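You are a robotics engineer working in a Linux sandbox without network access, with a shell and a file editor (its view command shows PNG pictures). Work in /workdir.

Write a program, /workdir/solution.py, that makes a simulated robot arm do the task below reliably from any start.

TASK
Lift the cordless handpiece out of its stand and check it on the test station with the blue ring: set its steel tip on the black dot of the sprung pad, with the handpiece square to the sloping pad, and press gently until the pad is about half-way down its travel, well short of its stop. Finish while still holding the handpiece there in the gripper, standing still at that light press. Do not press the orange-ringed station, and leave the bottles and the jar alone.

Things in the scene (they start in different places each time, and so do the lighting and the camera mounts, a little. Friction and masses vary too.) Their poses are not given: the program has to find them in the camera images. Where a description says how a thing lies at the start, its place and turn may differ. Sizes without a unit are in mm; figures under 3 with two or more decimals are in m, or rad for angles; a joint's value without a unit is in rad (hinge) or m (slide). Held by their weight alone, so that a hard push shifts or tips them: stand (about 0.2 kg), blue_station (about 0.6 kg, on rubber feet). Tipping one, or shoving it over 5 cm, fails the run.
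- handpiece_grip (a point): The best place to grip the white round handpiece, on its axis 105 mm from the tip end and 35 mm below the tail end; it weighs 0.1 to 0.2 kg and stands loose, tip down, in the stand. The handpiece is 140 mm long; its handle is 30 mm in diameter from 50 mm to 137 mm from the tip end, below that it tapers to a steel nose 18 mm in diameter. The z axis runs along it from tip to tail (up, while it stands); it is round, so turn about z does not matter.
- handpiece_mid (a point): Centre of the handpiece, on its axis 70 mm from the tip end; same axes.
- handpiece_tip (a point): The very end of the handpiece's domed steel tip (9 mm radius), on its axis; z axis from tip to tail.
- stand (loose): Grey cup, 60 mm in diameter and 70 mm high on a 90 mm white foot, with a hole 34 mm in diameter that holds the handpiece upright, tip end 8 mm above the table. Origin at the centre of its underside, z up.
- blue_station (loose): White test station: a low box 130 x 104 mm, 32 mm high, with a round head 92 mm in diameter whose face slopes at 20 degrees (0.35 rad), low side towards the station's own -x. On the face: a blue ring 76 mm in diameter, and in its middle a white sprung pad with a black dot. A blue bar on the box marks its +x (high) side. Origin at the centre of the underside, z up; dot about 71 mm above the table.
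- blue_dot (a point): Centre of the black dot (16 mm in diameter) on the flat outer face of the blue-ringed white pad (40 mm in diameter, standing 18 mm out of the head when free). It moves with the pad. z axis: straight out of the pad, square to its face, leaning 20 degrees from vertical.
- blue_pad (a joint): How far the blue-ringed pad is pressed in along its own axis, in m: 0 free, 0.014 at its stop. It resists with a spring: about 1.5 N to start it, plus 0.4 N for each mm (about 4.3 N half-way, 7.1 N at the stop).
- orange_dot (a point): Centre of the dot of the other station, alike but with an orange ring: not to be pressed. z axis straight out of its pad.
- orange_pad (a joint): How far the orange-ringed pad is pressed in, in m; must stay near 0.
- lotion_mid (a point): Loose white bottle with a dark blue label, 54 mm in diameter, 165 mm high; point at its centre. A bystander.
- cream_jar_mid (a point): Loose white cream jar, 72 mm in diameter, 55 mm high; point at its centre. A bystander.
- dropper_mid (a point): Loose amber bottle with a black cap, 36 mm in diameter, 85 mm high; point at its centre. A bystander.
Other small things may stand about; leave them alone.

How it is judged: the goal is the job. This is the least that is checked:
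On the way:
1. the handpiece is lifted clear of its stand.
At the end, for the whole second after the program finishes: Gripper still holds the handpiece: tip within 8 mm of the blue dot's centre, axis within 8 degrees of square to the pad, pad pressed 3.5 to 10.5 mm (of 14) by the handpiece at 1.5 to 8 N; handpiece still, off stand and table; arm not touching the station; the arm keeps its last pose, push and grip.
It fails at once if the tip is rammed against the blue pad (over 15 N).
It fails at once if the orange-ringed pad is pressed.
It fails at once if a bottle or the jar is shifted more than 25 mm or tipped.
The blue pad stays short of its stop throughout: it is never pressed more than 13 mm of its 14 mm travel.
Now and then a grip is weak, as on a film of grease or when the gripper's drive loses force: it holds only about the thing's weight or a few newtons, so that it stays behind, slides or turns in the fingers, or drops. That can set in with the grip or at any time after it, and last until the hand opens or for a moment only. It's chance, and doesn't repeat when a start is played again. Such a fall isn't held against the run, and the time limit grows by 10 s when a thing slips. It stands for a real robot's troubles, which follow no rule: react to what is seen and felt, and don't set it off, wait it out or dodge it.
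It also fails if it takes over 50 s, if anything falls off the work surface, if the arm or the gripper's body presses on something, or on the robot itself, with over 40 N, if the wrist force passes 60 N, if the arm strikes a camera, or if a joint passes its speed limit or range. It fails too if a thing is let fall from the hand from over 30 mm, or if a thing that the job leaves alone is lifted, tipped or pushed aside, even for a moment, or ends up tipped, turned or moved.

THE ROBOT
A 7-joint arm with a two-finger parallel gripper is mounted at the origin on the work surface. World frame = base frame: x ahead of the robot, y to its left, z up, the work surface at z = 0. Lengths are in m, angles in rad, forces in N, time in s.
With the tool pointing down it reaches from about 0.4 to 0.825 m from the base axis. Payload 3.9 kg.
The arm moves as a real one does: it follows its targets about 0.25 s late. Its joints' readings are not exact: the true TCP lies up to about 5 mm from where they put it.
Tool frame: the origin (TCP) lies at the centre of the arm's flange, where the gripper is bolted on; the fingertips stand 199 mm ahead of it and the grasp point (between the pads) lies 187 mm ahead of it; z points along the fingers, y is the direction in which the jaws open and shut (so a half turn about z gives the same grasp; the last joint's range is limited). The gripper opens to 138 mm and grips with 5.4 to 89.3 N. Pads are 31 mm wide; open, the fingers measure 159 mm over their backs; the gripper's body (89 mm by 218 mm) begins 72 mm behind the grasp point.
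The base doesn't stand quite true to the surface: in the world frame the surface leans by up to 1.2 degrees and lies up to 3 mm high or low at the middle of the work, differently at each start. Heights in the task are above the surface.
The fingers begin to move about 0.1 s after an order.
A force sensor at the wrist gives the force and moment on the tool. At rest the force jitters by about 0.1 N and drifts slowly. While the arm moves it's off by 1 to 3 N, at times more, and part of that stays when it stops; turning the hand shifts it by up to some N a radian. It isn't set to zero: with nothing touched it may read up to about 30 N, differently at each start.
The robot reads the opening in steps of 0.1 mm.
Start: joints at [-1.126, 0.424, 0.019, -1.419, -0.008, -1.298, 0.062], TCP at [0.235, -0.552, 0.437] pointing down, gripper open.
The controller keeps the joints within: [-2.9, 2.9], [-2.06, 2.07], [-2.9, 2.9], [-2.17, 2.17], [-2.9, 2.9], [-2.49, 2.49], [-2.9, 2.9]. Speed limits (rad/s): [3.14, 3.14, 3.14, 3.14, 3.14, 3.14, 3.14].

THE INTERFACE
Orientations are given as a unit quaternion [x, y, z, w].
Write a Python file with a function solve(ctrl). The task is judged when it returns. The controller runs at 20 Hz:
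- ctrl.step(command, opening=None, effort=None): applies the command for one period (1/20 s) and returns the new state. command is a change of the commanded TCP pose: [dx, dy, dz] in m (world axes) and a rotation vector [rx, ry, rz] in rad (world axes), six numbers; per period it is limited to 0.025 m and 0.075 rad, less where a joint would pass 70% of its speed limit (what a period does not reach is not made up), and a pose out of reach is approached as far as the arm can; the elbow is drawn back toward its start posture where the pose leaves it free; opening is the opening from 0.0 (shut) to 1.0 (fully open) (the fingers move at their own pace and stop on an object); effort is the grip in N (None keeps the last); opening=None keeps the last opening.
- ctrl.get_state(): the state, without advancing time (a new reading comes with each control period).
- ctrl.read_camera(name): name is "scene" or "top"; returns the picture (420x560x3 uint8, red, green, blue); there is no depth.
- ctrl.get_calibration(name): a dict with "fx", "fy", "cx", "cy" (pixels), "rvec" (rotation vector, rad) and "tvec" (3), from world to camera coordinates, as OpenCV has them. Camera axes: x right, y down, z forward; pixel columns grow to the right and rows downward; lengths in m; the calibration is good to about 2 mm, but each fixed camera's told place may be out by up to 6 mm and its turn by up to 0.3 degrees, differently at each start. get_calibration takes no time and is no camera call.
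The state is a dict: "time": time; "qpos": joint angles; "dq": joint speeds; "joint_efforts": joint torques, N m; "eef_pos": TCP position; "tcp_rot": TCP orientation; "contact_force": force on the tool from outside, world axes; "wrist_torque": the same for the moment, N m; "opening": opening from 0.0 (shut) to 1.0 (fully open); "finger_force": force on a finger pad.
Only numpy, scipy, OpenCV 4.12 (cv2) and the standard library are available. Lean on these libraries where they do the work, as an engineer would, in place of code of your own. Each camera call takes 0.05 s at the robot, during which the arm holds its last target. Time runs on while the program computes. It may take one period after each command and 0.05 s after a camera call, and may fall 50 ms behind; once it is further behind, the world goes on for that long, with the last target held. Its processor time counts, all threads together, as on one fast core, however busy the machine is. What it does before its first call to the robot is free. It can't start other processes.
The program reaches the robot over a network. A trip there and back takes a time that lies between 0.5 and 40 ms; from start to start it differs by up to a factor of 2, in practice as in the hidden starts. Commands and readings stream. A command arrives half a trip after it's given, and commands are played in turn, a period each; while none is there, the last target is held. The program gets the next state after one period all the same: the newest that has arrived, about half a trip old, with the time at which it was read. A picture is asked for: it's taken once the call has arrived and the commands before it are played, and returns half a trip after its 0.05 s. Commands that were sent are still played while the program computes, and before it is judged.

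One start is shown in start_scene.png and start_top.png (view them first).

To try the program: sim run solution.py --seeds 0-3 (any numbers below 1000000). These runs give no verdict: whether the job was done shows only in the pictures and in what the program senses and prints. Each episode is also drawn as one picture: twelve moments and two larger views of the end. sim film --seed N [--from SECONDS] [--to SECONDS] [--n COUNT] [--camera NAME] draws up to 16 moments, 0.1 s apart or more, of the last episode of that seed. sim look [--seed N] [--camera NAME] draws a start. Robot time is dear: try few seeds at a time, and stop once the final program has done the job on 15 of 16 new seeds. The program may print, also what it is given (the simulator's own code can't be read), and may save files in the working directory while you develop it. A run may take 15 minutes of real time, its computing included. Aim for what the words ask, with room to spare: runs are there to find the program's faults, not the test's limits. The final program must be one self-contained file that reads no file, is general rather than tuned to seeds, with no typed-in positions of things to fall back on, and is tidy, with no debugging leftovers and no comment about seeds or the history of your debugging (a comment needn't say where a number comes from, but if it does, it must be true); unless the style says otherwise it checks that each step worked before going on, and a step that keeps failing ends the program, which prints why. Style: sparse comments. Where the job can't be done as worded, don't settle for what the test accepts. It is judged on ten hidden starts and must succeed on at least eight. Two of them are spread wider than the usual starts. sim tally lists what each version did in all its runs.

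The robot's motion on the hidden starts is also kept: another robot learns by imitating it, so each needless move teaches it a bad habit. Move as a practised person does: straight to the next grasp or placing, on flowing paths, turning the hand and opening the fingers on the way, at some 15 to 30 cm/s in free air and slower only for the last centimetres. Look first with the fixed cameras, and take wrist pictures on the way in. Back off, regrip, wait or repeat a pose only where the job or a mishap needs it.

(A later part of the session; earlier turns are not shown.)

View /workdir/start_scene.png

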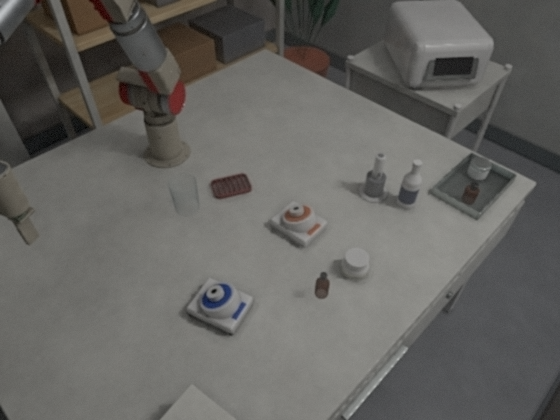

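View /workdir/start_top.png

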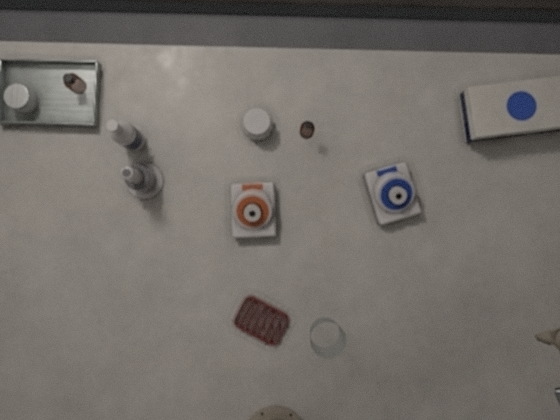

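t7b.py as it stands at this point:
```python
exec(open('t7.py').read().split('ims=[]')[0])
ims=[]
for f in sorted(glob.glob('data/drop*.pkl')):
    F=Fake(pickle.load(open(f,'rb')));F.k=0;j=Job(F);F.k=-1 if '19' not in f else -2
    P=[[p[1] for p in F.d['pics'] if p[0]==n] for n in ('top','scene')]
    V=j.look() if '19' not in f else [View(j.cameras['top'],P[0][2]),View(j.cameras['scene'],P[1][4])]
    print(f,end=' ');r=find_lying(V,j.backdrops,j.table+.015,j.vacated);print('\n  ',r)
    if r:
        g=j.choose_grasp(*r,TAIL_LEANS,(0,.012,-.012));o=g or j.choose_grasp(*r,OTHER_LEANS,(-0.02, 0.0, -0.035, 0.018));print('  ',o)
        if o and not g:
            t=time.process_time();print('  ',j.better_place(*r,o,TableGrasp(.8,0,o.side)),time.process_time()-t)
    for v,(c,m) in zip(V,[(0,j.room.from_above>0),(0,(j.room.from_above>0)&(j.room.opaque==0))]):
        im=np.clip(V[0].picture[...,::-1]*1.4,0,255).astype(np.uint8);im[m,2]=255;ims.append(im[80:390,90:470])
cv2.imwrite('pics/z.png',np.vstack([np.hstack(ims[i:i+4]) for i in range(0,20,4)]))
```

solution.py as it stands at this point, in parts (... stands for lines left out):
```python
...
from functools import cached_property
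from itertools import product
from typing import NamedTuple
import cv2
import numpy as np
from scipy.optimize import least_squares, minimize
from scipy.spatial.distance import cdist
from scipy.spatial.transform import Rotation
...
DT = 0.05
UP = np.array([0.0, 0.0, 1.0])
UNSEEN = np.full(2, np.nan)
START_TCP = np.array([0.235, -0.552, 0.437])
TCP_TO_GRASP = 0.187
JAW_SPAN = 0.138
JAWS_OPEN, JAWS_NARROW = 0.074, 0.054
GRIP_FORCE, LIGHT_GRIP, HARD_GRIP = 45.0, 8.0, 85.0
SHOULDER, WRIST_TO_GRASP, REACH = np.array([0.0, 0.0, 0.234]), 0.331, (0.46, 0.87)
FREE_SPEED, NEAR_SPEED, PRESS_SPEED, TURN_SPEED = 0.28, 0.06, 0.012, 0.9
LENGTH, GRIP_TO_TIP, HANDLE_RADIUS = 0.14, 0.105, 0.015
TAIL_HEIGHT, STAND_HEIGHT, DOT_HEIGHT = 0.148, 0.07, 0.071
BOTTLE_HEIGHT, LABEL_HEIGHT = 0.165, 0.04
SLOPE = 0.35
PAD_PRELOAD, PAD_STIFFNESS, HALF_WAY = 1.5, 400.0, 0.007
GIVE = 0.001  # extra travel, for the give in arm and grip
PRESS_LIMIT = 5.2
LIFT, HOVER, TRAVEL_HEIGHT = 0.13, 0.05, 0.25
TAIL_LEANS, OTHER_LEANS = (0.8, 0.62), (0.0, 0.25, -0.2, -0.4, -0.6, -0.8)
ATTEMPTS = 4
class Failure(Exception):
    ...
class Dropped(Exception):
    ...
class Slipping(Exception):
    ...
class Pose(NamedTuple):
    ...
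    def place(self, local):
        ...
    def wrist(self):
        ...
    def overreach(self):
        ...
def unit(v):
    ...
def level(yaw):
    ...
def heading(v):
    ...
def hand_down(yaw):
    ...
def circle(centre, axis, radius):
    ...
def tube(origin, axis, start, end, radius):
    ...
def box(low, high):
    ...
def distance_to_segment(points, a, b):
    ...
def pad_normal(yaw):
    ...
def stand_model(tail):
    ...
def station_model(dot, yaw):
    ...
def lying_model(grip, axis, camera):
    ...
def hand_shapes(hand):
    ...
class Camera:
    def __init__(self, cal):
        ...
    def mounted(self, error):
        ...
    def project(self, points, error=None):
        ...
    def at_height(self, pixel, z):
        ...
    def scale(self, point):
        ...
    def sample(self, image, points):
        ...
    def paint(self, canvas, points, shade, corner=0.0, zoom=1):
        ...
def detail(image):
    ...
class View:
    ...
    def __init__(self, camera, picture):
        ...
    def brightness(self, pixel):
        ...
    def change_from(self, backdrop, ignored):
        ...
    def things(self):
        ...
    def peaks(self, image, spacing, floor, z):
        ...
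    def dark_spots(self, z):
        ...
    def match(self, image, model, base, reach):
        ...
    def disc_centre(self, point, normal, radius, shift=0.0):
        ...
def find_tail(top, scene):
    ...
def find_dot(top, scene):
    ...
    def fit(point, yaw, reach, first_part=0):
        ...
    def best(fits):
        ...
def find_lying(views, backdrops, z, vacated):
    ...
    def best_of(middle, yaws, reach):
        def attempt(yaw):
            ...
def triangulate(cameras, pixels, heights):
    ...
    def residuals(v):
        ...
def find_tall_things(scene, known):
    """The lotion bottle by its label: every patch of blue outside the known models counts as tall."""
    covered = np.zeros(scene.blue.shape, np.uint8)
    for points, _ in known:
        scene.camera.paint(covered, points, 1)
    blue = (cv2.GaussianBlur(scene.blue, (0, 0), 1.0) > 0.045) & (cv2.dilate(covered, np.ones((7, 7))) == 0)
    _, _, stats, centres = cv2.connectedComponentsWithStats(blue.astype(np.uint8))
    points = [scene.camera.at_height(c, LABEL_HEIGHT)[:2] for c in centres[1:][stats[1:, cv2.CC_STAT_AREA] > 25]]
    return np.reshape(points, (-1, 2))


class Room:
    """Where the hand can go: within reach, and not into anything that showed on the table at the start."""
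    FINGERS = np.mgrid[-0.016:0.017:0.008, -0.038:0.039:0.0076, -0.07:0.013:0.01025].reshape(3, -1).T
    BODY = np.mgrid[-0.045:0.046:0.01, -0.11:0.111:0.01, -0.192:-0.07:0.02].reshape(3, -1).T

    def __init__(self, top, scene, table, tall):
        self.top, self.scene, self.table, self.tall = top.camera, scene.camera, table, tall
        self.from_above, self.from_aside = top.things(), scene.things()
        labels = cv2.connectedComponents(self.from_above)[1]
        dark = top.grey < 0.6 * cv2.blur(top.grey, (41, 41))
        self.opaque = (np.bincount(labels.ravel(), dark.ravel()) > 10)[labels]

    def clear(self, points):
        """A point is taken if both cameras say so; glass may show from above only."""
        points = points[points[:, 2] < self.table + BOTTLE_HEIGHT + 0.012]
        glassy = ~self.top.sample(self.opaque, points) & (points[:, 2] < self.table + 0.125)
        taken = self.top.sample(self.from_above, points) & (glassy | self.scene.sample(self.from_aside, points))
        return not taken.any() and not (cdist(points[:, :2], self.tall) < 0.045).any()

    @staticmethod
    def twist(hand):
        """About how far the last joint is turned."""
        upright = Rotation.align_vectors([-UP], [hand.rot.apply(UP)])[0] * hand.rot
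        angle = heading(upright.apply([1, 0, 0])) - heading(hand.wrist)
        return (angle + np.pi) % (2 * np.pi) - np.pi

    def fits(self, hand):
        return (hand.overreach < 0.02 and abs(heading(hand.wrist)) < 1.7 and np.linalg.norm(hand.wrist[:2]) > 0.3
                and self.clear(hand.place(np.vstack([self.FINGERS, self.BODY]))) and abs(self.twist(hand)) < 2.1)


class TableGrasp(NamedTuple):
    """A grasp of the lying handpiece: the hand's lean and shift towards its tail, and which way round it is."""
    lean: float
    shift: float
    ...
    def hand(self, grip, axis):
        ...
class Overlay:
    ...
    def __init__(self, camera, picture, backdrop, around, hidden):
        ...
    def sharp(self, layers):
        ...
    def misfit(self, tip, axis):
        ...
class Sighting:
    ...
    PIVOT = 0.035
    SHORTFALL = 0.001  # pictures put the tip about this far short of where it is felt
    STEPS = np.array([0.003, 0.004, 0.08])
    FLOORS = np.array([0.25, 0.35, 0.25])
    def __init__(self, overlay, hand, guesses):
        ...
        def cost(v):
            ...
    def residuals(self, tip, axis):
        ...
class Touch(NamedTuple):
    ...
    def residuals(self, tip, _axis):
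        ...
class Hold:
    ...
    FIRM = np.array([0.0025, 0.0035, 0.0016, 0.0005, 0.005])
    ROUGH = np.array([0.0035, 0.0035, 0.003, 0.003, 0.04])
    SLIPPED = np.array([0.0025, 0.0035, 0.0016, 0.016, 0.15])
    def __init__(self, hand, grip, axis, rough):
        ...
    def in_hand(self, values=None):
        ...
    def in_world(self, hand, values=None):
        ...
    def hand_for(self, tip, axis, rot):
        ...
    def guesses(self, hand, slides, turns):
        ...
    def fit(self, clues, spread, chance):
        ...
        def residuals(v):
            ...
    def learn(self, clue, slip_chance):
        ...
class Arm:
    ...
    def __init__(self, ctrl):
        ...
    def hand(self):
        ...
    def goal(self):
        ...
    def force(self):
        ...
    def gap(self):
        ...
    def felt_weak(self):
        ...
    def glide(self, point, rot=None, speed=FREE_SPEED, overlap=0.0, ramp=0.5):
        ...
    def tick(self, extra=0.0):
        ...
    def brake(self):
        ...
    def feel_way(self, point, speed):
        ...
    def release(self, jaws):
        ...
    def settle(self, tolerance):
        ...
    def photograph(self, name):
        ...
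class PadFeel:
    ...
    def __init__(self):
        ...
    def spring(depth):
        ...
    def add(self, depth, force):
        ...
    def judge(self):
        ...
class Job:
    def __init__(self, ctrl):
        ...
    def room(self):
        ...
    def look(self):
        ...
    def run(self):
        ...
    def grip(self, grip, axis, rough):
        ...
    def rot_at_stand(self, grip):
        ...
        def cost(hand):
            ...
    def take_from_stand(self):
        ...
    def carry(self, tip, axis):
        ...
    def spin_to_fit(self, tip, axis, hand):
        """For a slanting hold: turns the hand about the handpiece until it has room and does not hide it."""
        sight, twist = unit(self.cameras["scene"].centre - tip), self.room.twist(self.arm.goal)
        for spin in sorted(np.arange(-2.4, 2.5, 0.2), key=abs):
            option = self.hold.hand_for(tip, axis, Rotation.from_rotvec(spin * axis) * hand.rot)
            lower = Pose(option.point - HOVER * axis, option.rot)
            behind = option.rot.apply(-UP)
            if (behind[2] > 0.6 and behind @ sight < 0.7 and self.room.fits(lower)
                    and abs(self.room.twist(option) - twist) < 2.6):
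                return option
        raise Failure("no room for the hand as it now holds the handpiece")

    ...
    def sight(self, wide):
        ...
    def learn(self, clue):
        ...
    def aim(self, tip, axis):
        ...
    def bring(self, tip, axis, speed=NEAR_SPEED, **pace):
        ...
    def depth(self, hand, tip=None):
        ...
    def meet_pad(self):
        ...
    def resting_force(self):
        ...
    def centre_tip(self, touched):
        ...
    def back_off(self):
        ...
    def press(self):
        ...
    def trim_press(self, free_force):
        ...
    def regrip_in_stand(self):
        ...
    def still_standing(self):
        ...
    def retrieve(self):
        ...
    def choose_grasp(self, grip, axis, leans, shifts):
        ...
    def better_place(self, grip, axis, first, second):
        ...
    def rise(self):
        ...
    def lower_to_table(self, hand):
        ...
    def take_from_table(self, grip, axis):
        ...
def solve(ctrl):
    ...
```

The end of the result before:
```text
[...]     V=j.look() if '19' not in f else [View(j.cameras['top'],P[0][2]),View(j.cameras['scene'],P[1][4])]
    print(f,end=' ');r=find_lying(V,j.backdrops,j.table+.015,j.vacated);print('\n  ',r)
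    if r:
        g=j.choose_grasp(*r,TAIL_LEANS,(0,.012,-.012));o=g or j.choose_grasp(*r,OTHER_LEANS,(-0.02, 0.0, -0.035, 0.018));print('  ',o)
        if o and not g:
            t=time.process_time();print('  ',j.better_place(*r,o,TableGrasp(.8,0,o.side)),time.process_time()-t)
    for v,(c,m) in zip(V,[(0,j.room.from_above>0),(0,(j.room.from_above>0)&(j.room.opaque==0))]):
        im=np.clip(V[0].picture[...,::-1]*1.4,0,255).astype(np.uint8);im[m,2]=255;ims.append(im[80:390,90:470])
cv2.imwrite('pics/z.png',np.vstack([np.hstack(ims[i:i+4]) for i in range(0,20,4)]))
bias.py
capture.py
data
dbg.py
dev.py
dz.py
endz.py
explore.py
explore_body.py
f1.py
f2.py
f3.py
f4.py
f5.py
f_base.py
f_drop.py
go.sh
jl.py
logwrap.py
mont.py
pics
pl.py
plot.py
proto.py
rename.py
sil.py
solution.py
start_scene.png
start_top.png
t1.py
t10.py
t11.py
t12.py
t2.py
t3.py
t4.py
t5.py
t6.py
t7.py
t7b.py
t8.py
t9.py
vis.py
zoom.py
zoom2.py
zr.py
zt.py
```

```bash
cd /workdir && sed -n 1,20p t7.py; cat > t13.py <<'E'
exec(open('t7.py').read().split('ims=[]')[0])
d=pickle.load(open('data/run32.pkl','rb'))
F=Fake(d);F.k=0;j=Job(F)
st=d['states'][-25];rot=Rotation.from_quat(st['tcp_rot']);hand=Pose(np.array(st['eef_pos'])+rot.apply([0,0,TCP_TO_GRASP]),rot)
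print(hand.point,st['qpos'],j.room.twist(hand),j.dot,j.normal)
z=rot.apply(UP);axis=-unit(z*[1,1,0])
j.hold=Hold(hand,hand.point,axis,True);print(j.hold.slant)
tip=j.dot+HOVER*j.normal;axis=j.normal
h=j.hold.hand_for(tip,axis,rot);sight=unit(j.cameras['scene'].centre-tip)
for spin in np.arange(-3.2,3.2,.2):
    o=j.hold.hand_for(tip,axis,Rotation.from_rotvec(spin*axis)*h.rot);lo=Pose(o.point-HOVER*axis,o.rot);b=o.rot.apply(-UP)
    print('%.1f b2 %.2f sight %.2f over %.3f head %.2f rad %.2f clear %s twist %.2f'%(spin,b[2],b@sight,lo.overreach,heading(lo.wrist),np.linalg.norm(lo.wrist[:2]),j.room.clear(lo.place(np.vstack([Room.FINGERS,Room.BODY]))),j.room.twist(lo)))
E
python3 t13.py
```

```text
import pickle,time,glob,sys
from solution import *
np.set_printoptions(precision=3,suppress=True)
class Fake:
    def __init__(s,d): s.d=d
    def get_state(s): return s.d['pics'][0][2]
    def get_calibration(s,n): return s.d['cal'][n]
    def read_camera(s,n): return [p[1] for p in s.d['pics'] if p[0]==n][s.k]
ims=[]
for f in sorted(glob.glob('data/drop*.pkl')):
    F=Fake(pickle.load(open(f,'rb')));F.k=0;j=Job(F);F.k=-1;V=j.look()
    m=stand_model(j.tail)[-3:];print(f,'standing',[round(v.match(v.grey,m,1.,4)[0],2) for v in (j.backdrops[1],V[1])])
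    r=find_lying(V,j.backdrops,j.table+.015);print('  ',r)
    im=cv2.cvtColor((np.clip(j.room.heights,0,1)*1200).astype(np.uint8),cv2.COLOR_GRAY2BGR)
    def draw(P,c):
        for p in P: im[tuple(np.rint((p[:2]-Room.CORNER)/Room.CELL).astype(int))]=c
    if r:
        draw(r[0]+np.outer(np.arange(-.105,.035,.003),r[1]),(0,0,255))
        o=list(j.grasps(*r,TAIL_LEANS)) or list(j.grasps(*r,OTHER_LEANS));print('  ',[(a,b,round(Room.twist(h),2)) for a,b,h in o])
        if o and o[0][0] not in TAIL_LEANS:
[0.349 0.279 0.027] [ 1.833  0.964 -0.782 -2.097 -0.306 -0.517  2.137] -1.8302953844366792 [ 0.633 -0.167  0.071] [-0.337 -0.061  0.939]
0.7684552324790555
-3.2 b2 0.48 sight -0.10 over 0.114 head -0.26 rad 0.33 clear False twist 2.85
-3.0 b2 0.46 sight -0.09 over 0.116 head -0.39 rad 0.33 clear False twist -3.07
-2.8 b2 0.44 sight -0.06 over 0.103 head -0.52 rad 0.35 clear False twist -2.71
-2.6 b2 0.44 sight -0.00 over 0.078 head -0.62 rad 0.37 clear False twist -2.38
-2.4 b2 0.44 sight 0.07 over 0.042 head -0.70 rad 0.41 clear False twist -2.08
-2.2 b2 0.45 sight 0.15 over 0.001 head -0.74 rad 0.45 clear False twist -1.80
-2.0 b2 0.47 sight 0.25 over 0.000 head -0.76 rad 0.50 clear False twist -1.56
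-1.8 b2 0.50 sight 0.36 over 0.000 head -0.76 rad 0.54 clear False twist -1.33
-1.6 b2 0.54 sight 0.46 over 0.000 head -0.74 rad 0.58 clear False twist -1.13
-1.4 b2 0.58 sight 0.57 over 0.000 head -0.72 rad 0.62 clear False twist -0.95
-1.2 b2 0.63 sight 0.68 over 0.000 head -0.68 rad 0.66 clear False twist -0.77
-1.0 b2 0.67 sight 0.77 over 0.000 head -0.64 rad 0.69 clear False twist -0.62
-0.8 b2 0.72 sight 0.85 over 0.000 head -0.59 rad 0.72 clear False twist -0.47
-0.6 b2 0.77 sight 0.92 over 0.000 head -0.54 rad 0.74 clear False twist -0.33
-0.4 b2 0.81 sight 0.96 over 0.000 head -0.49 rad 0.76 clear False twist -0.20
-0.2 b2 0.85 sight 0.99 over 0.000 head -0.43 rad 0.77 clear False twist -0.07
0.0 b2 0.88 sight 0.99 over 0.000 head -0.37 rad 0.77 clear False twist 0.05
0.2 b2 0.90 sight 0.97 over 0.000 head -0.31 rad 0.77 clear False twist 0.16
0.4 b2 0.91 sight 0.93 over 0.000 head -0.25 rad 0.76 clear False twist 0.28
0.6 b2 0.91 sight 0.87 over 0.000 head -0.20 rad 0.74 clear False twist 0.39
0.8 b2 0.91 sight 0.80 over 0.000 head -0.14 rad 0.72 clear False twist 0.51
1.0 b2 0.89 sight 0.71 over 0.000 head -0.09 rad 0.70 clear False twist 0.63
1.2 b2 0.87 sight 0.61 over 0.000 head -0.04 rad 0.67 clear False twist 0.76
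1.4 b2 0.84 sight 0.50 over 0.000 head 0.01 rad 0.63 clear False twist 0.90
1.6 b2 0.80 sight 0.39 over 0.000 head 0.04 rad 0.59 clear False twist 1.04
1.8 b2 0.76 sight 0.28 over 0.000 head 0.07 rad 0.55 clear False twist 1.20
2.0 b2 0.71 sight 0.18 over 0.000 head 0.08 rad 0.51 clear False twist 1.38
2.2 b2 0.66 sight 0.09 over 0.000 head 0.08 rad 0.47 clear False twist 1.58
2.4 b2 0.62 sight 0.02 over 0.013 head 0.05 rad 0.43 clear False twist 1.81
2.6 b2 0.57 sight -0.04 over 0.053 head -0.00 rad 0.39 clear False twist 2.07
2.8 b2 0.53 sight -0.08 over 0.086 head -0.09 rad 0.36 clear False twist 2.37
3.0 b2 0.50 sight -0.10 over 0.108 head -0.20 rad 0.34 clear False twist 2.70
```

```bash
cd /workdir && python3 - <<'E'
s=open('solution.py').read()
s=s.replace('''    BODY = np.mgrid[-0.045:0.046:0.01, -0.11:0.111:0.01, -0.192:-0.07:0.02].reshape(3, -1).T
''','''    BODY = np.mgrid[-0.045:0.046:0.01, -0.11:0.111:0.01, -0.192:-0.07:0.02].reshape(3, -1).T
    HAND = np.vstack([FINGERS, BODY])
''')
s=s.replace('''    def clear(self, points):
        """A point is taken if both cameras say so; glass may show from above only."""
        points = points[points[:, 2] < self.table + BOTTLE_HEIGHT + 0.012]
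''','''    def low(self, points):
        return points[points[:, 2] < self.table + BOTTLE_HEIGHT + 0.012]

    def off_bottle(self, points):
        return not (cdist(self.low(points)[:, :2], self.tall) < 0.045).any()

    def clear(self, points):
        """A point is taken if both cameras say so; glass may show from above only."""
        points = self.low(points)
''')
s=s.replace('''        return not taken.any() and not (cdist(points[:, :2], self.tall) < 0.045).any()
''','''        return not taken.any() and self.off_bottle(points)
''')
s=s.replace('''    def fits(self, hand):
        return (hand.overreach < 0.02 and abs(heading(hand.wrist)) < 1.7 and np.linalg.norm(hand.wrist[:2]) > 0.3
                and self.clear(hand.place(np.vstack([self.FINGERS, self.BODY]))) and abs(self.twist(hand)) < 2.1)
''','''    def reaches(self, hand):
        return (hand.overreach < 0.02 and abs(heading(hand.wrist)) < 1.7 and np.linalg.norm(hand.wrist[:2]) > 0.3
                and abs(self.twist(hand)) < 2.1)

    def fits(self, hand):
        return self.reaches(hand) and self.clear(hand.place(self.HAND))
''')
s=s.replace('''            if (behind[2] > 0.6 and behind @ sight < 0.7 and self.room.fits(lower)
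                    and abs(self.room.twist(option) - twist) < 2.6):
''','''            if (behind[2] > 0.6 and behind @ sight < 0.7 and abs(self.room.twist(option) - twist) < 2.6
                    and self.room.reaches(lower) and self.room.off_bottle(lower.place(Room.HAND))):
''')
open('solution.py','w').write(s)
E
python3 t7b.py 2>&1 | tail -20
```

```text
   None
data/drop18.pkl 
   (array([ 0.351, -0.082,  0.015]), array([-0.667, -0.745,  0.   ]))
   None
data/drop19.pkl 
   (array([ 0.341, -0.23 ,  0.016]), array([-0.996, -0.09 ,  0.   ]))
   TableGrasp(lean=0.0, shift=-0.02, side=-1)
   (array([ 0.341, -0.26 ,  0.016]), array([-0.771, -0.637,  0.   ])) 0.018666460000000384
data/drop6.pkl 
   (array([0.274, 0.262, 0.015]), array([0.13 , 0.991, 0.   ]))
   TableGrasp(lean=0.8, shift=0, side=1)
data/drop7.pkl 
   (array([ 0.321, -0.088,  0.015]), array([-0.958,  0.287,  0.   ]))
   None
data/drop8.pkl 
   (array([ 0.401, -0.179,  0.014]), array([-0.667, -0.745,  0.   ]))
   TableGrasp(lean=-0.2, shift=-0.035, side=-1)
   (array([ 0.431, -0.179,  0.014]), array([-0.667, -0.745,  0.   ])) 0.013178570000000889
data/drop9.pkl 
   None
```

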